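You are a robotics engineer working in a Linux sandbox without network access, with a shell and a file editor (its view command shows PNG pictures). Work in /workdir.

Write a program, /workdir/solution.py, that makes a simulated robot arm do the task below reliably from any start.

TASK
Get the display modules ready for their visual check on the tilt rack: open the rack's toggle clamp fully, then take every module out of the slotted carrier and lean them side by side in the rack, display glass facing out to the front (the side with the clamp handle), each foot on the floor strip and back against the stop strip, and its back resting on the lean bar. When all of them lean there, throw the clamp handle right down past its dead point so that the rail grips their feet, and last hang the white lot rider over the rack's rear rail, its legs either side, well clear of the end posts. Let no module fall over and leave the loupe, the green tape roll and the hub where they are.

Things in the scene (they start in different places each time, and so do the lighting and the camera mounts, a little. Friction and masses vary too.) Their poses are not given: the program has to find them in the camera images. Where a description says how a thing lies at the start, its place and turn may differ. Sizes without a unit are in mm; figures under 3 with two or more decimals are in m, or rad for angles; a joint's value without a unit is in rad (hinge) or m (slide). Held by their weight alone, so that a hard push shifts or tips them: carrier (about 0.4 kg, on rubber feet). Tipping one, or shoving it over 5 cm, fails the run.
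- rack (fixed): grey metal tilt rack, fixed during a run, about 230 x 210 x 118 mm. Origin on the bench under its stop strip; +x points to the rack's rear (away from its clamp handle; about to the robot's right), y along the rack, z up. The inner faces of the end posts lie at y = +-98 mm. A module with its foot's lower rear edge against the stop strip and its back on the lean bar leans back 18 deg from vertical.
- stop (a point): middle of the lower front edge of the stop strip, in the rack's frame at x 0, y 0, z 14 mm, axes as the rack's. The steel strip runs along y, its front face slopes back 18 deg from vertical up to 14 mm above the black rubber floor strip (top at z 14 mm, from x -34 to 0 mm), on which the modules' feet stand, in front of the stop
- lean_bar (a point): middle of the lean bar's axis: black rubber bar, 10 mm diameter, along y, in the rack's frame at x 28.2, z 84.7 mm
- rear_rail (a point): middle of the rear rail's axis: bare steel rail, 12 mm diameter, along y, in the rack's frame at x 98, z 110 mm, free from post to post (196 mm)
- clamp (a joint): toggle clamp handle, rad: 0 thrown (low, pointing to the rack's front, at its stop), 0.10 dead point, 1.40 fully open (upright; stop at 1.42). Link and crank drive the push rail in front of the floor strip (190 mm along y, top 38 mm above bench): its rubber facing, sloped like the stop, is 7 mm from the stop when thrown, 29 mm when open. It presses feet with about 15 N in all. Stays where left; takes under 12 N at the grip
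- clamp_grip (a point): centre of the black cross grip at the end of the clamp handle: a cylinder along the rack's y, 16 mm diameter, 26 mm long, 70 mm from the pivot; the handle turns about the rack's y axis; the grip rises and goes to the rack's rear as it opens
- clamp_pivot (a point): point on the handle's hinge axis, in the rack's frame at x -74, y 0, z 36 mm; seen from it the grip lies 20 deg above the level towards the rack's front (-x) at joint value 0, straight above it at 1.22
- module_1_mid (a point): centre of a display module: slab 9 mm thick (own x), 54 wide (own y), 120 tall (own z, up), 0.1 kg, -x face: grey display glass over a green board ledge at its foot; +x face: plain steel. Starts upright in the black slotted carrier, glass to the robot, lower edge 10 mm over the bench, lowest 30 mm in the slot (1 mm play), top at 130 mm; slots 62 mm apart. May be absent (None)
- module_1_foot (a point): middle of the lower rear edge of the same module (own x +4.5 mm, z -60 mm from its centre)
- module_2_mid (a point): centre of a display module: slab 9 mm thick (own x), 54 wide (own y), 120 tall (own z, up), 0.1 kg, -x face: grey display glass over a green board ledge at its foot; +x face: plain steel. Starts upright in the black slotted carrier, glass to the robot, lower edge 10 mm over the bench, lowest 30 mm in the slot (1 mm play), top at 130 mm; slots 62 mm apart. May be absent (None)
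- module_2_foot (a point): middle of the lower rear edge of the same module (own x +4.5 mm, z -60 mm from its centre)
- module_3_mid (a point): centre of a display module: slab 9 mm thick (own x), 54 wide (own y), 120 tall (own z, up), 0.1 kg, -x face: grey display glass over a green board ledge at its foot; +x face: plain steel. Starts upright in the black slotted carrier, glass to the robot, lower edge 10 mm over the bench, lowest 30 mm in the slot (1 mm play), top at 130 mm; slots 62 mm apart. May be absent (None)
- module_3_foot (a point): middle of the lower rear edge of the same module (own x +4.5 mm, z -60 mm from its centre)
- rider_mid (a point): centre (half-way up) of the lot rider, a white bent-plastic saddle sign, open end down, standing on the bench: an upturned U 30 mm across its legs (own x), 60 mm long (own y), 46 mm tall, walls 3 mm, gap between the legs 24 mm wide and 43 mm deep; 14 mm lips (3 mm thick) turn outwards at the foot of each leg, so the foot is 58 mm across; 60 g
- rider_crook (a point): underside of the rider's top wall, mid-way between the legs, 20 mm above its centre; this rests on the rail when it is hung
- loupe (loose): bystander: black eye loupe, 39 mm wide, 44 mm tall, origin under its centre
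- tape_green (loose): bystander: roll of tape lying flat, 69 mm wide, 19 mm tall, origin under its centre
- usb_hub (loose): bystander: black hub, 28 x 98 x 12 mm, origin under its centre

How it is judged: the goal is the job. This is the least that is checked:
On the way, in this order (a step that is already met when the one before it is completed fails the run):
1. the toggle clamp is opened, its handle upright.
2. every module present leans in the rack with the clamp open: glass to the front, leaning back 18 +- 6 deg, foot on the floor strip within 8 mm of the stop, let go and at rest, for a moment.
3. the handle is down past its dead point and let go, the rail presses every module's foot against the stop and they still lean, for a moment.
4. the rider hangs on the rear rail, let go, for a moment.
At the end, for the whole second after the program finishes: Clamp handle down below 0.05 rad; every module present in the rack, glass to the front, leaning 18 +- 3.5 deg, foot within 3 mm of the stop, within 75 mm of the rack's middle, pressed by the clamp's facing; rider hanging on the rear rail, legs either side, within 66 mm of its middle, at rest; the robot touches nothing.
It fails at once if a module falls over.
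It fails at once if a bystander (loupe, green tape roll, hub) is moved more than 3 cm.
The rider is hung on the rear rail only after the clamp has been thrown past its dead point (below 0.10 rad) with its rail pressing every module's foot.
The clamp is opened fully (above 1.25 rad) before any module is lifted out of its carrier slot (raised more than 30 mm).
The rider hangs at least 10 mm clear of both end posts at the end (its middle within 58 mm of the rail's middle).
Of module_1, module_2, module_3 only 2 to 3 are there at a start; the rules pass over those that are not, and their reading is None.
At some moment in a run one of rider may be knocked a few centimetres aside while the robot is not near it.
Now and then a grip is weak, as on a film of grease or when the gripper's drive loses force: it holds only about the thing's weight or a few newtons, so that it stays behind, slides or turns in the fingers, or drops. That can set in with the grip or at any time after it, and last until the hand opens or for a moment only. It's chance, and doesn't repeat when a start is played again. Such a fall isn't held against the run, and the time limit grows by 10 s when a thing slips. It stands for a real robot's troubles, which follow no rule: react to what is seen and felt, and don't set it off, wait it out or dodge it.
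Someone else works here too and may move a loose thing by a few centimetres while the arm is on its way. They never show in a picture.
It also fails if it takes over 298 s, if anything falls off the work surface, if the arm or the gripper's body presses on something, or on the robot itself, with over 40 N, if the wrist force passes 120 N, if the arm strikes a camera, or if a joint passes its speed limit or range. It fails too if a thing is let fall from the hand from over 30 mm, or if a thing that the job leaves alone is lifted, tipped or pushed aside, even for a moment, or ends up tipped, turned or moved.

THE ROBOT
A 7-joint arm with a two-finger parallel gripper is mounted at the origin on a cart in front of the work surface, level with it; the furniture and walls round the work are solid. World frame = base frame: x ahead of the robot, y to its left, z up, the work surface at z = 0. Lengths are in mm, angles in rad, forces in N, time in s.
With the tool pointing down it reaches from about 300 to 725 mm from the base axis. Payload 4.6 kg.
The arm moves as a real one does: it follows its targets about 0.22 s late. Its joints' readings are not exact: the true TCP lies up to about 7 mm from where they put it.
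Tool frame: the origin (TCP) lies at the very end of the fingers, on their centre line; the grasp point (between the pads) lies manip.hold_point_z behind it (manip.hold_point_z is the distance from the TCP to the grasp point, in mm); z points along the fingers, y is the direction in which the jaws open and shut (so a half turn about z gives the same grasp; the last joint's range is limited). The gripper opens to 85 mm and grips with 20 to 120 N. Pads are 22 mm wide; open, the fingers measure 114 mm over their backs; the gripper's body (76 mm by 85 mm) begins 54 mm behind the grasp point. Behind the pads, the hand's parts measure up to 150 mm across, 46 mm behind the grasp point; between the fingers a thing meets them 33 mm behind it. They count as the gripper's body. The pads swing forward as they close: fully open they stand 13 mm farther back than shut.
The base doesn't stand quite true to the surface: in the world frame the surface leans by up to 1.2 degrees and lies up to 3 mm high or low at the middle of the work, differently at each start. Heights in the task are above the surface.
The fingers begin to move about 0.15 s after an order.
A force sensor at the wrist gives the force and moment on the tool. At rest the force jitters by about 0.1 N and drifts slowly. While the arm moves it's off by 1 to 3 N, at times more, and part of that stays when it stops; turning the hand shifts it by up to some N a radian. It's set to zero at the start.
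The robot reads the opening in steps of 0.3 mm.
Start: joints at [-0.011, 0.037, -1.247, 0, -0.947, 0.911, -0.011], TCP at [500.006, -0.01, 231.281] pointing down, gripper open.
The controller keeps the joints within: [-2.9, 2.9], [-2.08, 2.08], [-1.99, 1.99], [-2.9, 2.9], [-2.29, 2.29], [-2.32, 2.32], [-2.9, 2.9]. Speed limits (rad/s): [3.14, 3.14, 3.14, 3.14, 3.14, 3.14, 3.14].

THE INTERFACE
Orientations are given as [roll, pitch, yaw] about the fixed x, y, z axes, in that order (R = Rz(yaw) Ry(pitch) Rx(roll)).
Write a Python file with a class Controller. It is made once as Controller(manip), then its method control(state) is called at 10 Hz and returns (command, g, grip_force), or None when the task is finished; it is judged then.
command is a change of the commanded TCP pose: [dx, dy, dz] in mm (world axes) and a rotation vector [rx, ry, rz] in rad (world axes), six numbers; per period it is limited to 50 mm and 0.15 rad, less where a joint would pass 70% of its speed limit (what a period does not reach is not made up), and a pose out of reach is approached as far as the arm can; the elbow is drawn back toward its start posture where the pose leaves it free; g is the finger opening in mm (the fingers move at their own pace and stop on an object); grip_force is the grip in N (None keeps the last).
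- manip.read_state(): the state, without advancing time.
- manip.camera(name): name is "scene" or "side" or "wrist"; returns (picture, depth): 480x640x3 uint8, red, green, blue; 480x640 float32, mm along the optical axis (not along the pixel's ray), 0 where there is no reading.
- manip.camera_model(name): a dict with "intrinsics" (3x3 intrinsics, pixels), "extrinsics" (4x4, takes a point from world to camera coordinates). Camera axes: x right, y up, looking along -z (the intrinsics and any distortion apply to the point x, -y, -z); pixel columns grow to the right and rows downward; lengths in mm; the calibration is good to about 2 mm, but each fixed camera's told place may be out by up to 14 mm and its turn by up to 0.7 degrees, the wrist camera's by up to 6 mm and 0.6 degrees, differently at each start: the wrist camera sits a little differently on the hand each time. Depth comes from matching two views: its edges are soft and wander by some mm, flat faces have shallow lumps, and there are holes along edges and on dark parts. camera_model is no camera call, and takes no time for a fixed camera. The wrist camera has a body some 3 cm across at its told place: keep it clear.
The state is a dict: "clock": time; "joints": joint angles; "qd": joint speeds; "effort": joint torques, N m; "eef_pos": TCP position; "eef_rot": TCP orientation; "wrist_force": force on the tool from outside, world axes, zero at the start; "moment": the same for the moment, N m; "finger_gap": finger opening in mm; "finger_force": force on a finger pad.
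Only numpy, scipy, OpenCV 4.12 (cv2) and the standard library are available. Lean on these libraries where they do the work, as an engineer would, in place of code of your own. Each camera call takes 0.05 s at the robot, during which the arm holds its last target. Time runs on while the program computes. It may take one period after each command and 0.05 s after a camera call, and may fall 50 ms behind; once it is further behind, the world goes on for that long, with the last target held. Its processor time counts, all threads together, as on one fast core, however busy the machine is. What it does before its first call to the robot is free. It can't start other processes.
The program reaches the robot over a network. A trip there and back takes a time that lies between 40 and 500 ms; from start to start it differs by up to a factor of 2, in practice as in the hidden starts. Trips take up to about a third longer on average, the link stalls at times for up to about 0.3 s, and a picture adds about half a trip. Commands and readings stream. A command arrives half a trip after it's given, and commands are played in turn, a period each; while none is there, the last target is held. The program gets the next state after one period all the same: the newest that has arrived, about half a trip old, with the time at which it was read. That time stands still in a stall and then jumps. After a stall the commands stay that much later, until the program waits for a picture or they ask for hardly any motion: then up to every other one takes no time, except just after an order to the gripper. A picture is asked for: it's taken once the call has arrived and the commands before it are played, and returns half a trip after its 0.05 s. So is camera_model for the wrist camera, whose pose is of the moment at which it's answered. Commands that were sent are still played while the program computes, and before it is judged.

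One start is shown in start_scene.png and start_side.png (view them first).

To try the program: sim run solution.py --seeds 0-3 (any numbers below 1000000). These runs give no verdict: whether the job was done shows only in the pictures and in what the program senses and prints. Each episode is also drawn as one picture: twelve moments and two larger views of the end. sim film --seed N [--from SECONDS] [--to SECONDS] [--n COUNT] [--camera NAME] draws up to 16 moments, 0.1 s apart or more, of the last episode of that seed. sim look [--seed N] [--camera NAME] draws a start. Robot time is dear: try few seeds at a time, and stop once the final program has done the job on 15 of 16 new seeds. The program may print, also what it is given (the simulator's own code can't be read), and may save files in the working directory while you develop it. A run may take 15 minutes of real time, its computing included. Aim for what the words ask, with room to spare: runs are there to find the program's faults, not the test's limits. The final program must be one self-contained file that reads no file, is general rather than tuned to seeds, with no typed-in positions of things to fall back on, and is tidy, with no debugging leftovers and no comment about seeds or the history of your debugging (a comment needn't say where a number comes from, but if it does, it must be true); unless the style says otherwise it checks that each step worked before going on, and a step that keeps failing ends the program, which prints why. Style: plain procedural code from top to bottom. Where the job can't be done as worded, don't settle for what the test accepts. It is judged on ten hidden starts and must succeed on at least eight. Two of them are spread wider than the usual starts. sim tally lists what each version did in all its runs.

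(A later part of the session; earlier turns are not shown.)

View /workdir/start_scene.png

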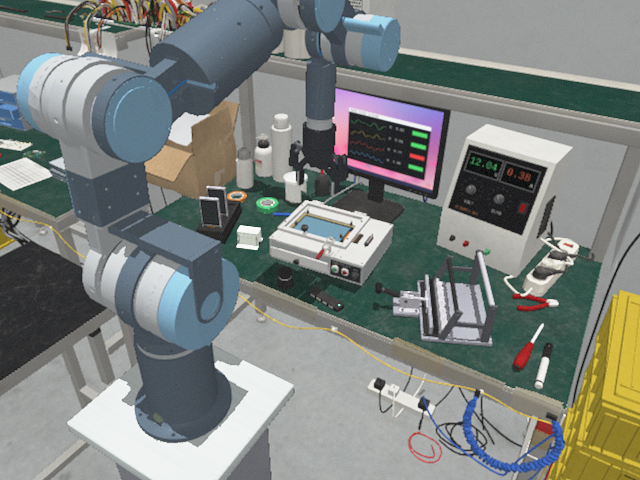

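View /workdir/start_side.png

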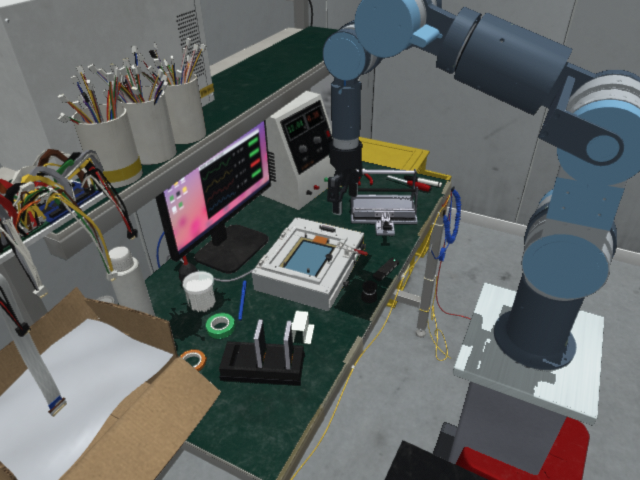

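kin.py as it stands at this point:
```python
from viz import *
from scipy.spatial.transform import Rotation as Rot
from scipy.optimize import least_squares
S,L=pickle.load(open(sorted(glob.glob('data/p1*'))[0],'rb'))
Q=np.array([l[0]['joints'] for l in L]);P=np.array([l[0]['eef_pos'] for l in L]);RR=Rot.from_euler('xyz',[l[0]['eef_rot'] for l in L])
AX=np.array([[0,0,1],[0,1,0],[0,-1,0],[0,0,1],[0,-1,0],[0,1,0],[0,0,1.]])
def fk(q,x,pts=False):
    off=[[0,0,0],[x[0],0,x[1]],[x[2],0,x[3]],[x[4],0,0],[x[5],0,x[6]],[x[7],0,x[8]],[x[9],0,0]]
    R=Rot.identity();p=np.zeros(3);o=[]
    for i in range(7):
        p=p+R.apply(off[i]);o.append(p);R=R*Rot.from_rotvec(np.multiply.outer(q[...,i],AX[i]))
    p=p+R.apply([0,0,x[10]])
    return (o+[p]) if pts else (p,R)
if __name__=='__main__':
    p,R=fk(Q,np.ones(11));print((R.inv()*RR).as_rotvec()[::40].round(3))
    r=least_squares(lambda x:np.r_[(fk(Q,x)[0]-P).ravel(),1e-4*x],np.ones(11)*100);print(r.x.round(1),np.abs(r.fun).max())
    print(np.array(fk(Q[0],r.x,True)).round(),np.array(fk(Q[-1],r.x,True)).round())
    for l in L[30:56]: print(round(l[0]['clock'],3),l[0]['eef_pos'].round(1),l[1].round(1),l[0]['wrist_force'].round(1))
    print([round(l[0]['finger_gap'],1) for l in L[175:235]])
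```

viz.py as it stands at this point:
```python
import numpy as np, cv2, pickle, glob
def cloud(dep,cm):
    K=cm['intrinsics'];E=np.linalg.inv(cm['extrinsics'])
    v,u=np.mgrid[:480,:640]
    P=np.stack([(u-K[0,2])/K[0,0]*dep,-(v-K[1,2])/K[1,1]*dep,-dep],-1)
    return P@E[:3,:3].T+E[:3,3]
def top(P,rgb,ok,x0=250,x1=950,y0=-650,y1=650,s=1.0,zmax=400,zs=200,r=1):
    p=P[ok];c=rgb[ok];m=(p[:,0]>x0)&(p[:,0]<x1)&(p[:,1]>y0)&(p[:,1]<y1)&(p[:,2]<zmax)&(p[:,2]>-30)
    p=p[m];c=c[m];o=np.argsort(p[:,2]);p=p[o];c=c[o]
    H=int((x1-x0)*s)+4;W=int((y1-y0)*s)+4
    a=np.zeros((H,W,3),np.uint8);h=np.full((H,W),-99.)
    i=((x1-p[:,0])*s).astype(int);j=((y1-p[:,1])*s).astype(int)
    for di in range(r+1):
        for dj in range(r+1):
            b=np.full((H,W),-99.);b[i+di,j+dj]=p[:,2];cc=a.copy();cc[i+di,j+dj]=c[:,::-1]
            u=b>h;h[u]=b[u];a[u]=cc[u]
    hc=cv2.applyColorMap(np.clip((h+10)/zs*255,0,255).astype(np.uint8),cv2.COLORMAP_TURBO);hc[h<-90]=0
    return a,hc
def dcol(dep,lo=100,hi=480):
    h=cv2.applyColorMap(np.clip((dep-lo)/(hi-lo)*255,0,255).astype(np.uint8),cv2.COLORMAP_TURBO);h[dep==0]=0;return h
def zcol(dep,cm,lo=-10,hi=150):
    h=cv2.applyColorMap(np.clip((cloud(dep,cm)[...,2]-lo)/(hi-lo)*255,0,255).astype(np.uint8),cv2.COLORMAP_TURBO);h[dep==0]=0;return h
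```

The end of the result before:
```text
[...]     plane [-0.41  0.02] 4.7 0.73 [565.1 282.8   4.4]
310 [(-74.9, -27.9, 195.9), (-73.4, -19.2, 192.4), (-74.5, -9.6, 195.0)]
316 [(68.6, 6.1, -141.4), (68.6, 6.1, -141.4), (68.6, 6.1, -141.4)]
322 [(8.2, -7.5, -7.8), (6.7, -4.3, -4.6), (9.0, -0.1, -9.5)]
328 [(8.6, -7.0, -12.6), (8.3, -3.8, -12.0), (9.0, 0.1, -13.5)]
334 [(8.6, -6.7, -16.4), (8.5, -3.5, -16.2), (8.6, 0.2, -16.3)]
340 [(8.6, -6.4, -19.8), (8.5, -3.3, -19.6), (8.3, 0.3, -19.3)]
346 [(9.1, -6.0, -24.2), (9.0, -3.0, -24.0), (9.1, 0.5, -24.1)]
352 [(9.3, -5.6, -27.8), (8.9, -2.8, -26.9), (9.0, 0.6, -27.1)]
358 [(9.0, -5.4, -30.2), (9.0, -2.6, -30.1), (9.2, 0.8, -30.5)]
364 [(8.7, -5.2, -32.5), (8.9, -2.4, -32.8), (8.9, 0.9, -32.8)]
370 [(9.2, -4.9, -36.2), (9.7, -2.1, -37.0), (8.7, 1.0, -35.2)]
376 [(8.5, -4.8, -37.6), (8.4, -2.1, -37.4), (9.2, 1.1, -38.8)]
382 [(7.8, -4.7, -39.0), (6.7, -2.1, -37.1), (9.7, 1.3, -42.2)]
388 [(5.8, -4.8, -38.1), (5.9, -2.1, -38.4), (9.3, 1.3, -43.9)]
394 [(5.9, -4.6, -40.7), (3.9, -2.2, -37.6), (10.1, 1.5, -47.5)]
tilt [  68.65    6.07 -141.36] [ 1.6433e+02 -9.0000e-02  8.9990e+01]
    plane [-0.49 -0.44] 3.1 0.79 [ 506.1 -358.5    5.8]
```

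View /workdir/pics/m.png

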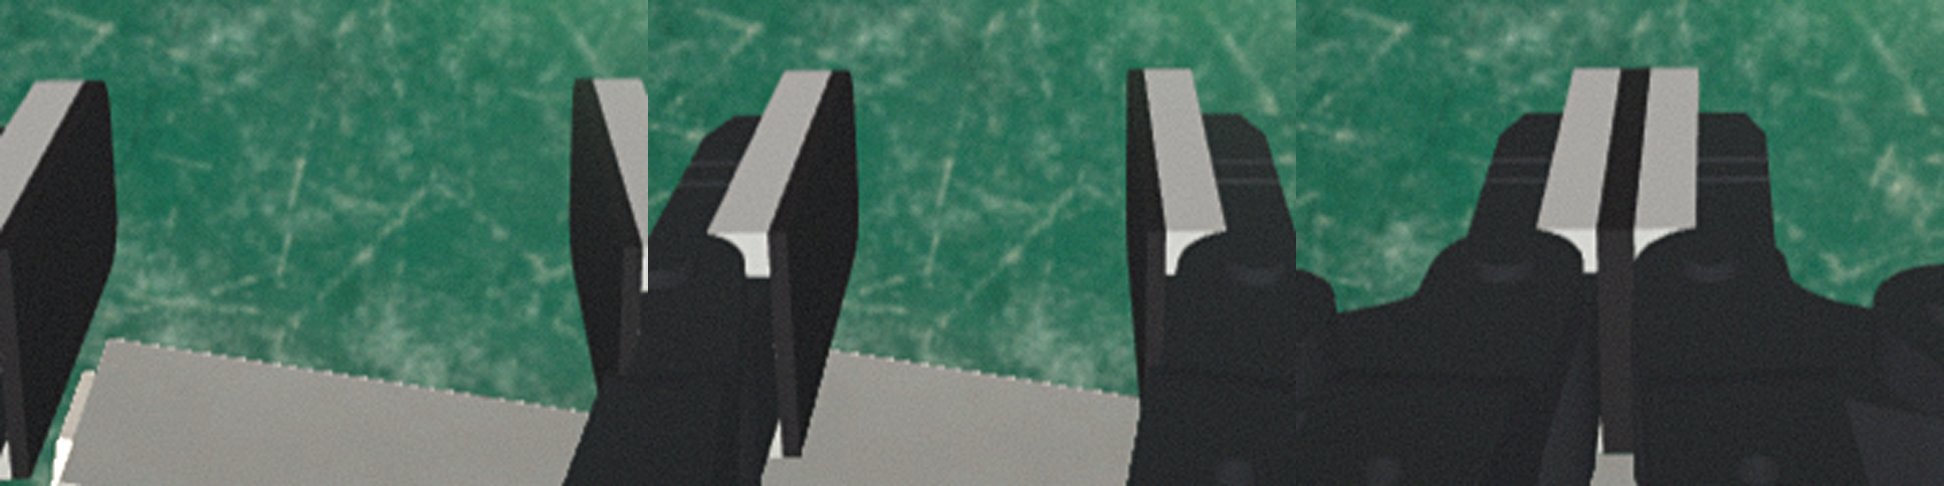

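```bash
cd /workdir; rm pics/look*; for s in $(seq 4 23); do sim look --seed $s --camera side; done > /tmp/l.txt; python3 -c "
import cv2,numpy as np
fs=[l.split()[-1] for l in open('/tmp/l.txt')]
im=[cv2.resize(cv2.imread(f)[160:430,150:470],None,fx=1.25,fy=1.25) for f in fs]
for i,m in enumerate(im): cv2.putText(m,str(i+4),(5,25),0,1,(0,255,255),2)
cv2.imwrite('pics/m.png',np.vstack([np.hstack(im[5*k:5*k+5]) for k in range(4)]))
"
sed -i 's/\[x\[9\],0,0\]/[0,x[9],0]/' kin.py; python3 kin.py | sed -n 9,26p
python3 -c "
from viz import *
o=[]
for f in sorted(glob.glob('data/start*'))[:1]:
  d=pickle.load(open(f,'rb'))
  for c in ('scene','side'):
    rgb,dep,cm=d[c];P=cloud(dep,cm);ok=(dep>0)&(P[...,2]>300)
    a=top(P,rgb,ok,x0=250,x1=850,y0=-300,y1=300,s=1.5,zmax=900,r=3)[0]
    Q=np.stack([P[...,2],-P[...,0],(-P[...,1] if c=='scene' else P[...,1])+500],-1)
    b=top(Q,rgb,(dep>0)&(abs(P[...,1])<200),x0=150,x1=750,y0=-850,y1=-250,s=1.5,zmax=900,r=3)[0]
    for m in (a,b): m[::75]=(0,255,255);m[:,::75]=(0,255,255)
    o.append(np.vstack([a,b]))
cv2.imwrite('pics/m2.png',np.hstack(o))
"
```

View /workdir/pics/m.png

View /workdir/pics/m2.png

```text
[ -6.6 287.8   5.2 283.4  -5.    9.1 384.1 -10.5 144.9   5.6 363.7] 0.9137300856130537
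[[  0.   0.   0.]
 [ -7.   0. 288.]
 [  9.  -0. 571.]
 [  8.  -0. 576.]
 [379.  -4. 675.]
 [500.  -6. 595.]
 [500.  -0. 595.]
 [499.   0. 231.]] [[   0.    0.    0.]
 [  -5.    5.  288.]
 [ 151. -147.  470.]
 [ 150. -146.  475.]
 [ 413. -400.  590.]
 [ 525. -493.  575.]
 [ 528. -488.  576.]
 [ 499. -380.  231.]]
3.85 [ 500.5 -289.5  290.4] [ 500.  -327.4  290. ] [ 0.4  0.3 -0.7]
3.95 [ 500.4 -304.9  290.3] [ 500. -330.  290.] [-0.9 -0.6 -1.5]
```

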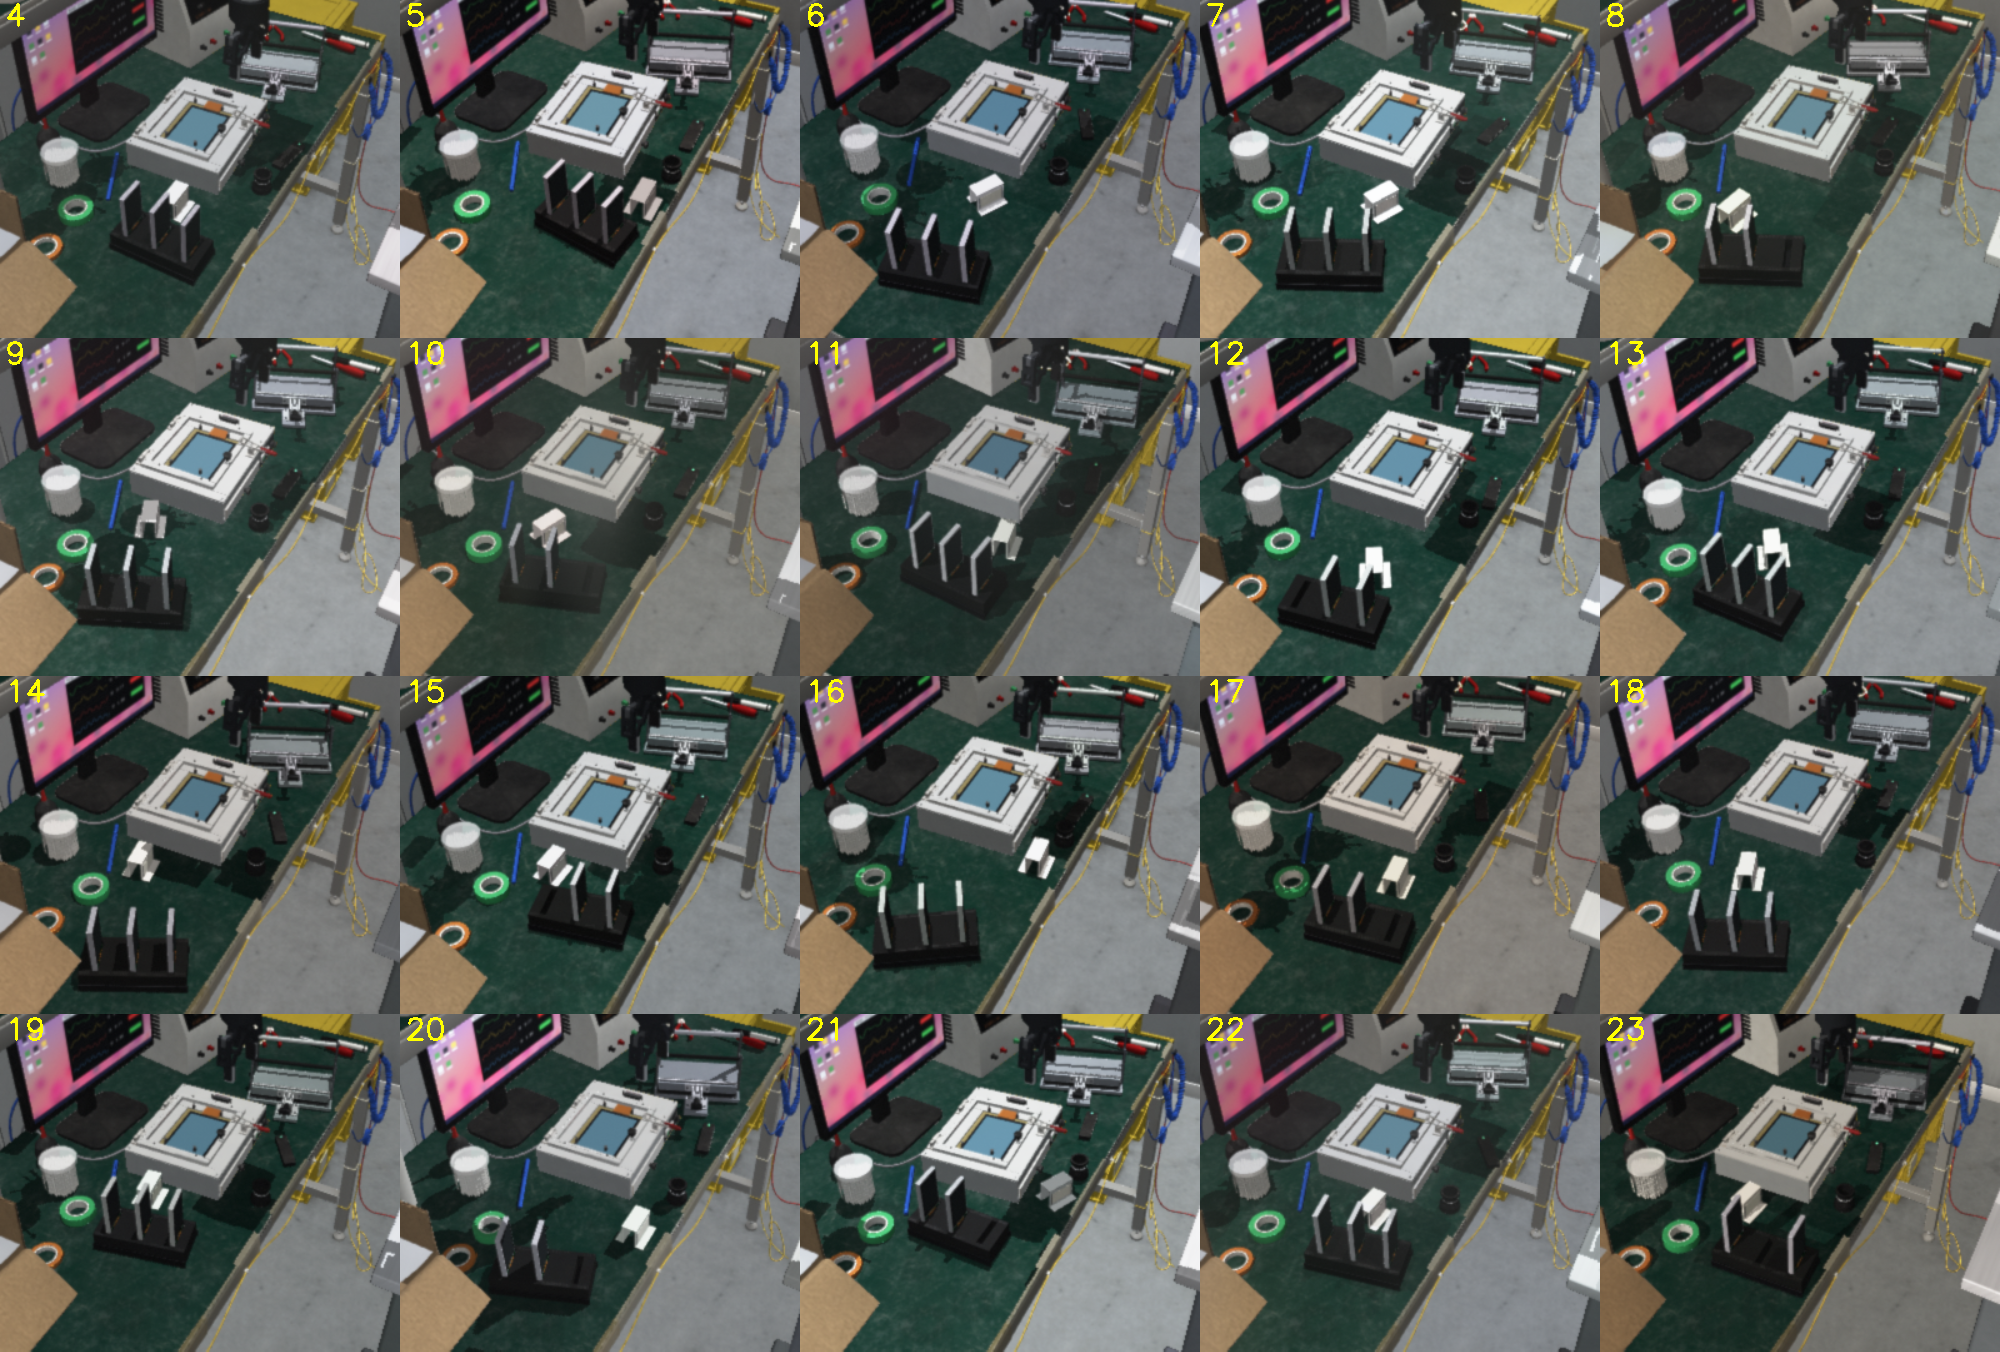

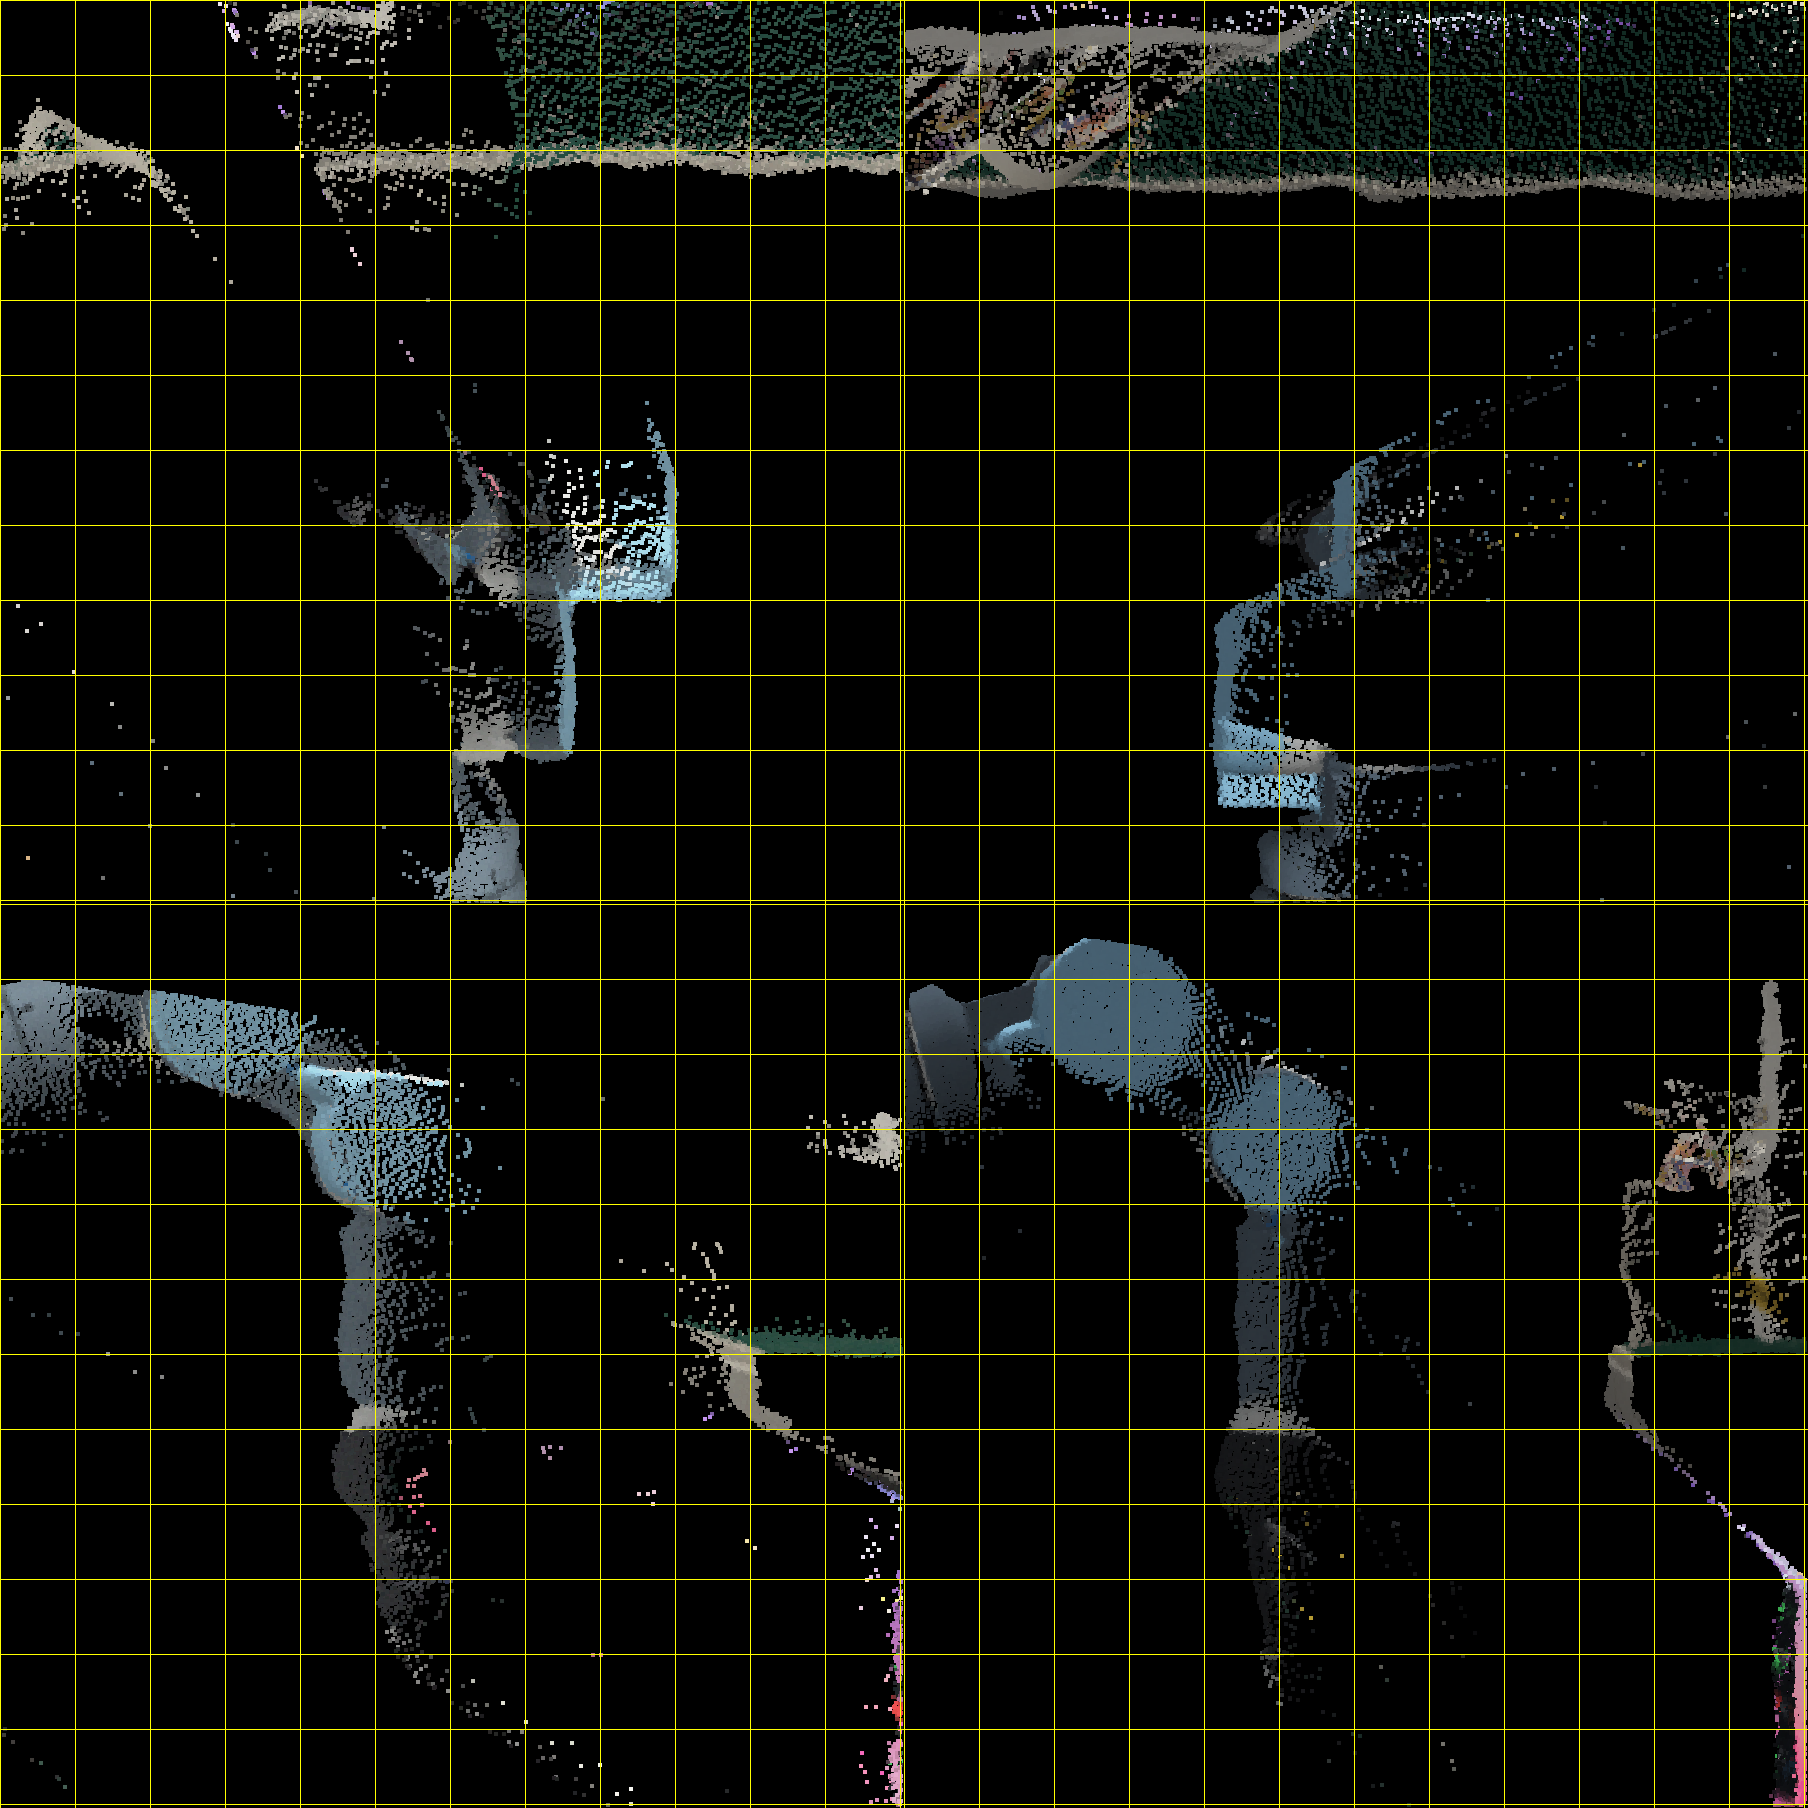

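```bash
cd /workdir; cat > r.py <<'E'
from viz import *
from scipy.spatial.transform import Rotation as Rot
from scipy.optimize import least_squares
S,L=pickle.load(open(sorted(glob.glob('data/p1*'))[0],'rb'))
S={s[0]:s for s in S}
o=[]
for n in ('b','c','d'):
    _,rgb,dep,cm,st=S[n];P=cloud(dep,cm);p=P[(dep>0)&(P[...,2]>75)&(P[...,2]<130)&(P[...,1]<-300)]
    def loc(x,p): return Rot.from_euler('z',-x[3]).apply(p-x[:3])
    def f(x):
        q=loc(x,p);d=np.minimum(np.hypot(q[:,0]-98,q[:,2]-110)-6,np.hypot(q[:,0]-28.2,q[:,2]-84.7)-5)
        return np.r_[d,100*(np.percentile(q[:,1],.5)+np.percentile(q[:,1],99.5))*(n=='b')]
    x=np.array([490,-340,5,-1.22]) if n=='b' else x
    if n=='b':
      for s in (10,3,1): x=least_squares(f,x,loss='cauchy',f_scale=s,x_scale=[1,1,1,.01]).x
    print(x,np.degrees(x[3]))
    Q=loc(x,P.reshape(-1,3)).reshape(P.shape)
    a,h=top(Q,rgb,dep>0,x0=-170,x1=130,y0=-120,y1=120,s=2.5,zmax=140,zs=130,r=2)
    b=top(np.stack([Q[...,2],-Q[...,0],Q[...,1]+200],-1),rgb,(dep>0)&(abs(Q[...,1])<85),x0=-10,x1=130,y0=-130,y1=170,s=2,r=1)[0]
    for m in (a,h): m[::50,::3]=(0,255,255);m[::3,::50]=(0,255,255)
    b[::40,::3]=(0,255,255);b[::3,::40]=(0,255,255)
    o.append(np.vstack([a,h,b]))
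cv2.imwrite('pics/m.png',np.hstack(o))
E
python3 r.py
```

View /workdir/pics/m.png

```text
[ 490.46498986 -298.78083866    5.49910179   -1.23524186] -70.77414535630889
[ 490.46498986 -298.78083866    5.49910179   -1.23524186] -70.77414535630889
[ 490.46498986 -298.78083866    5.49910179   -1.23524186] -70.77414535630889
```

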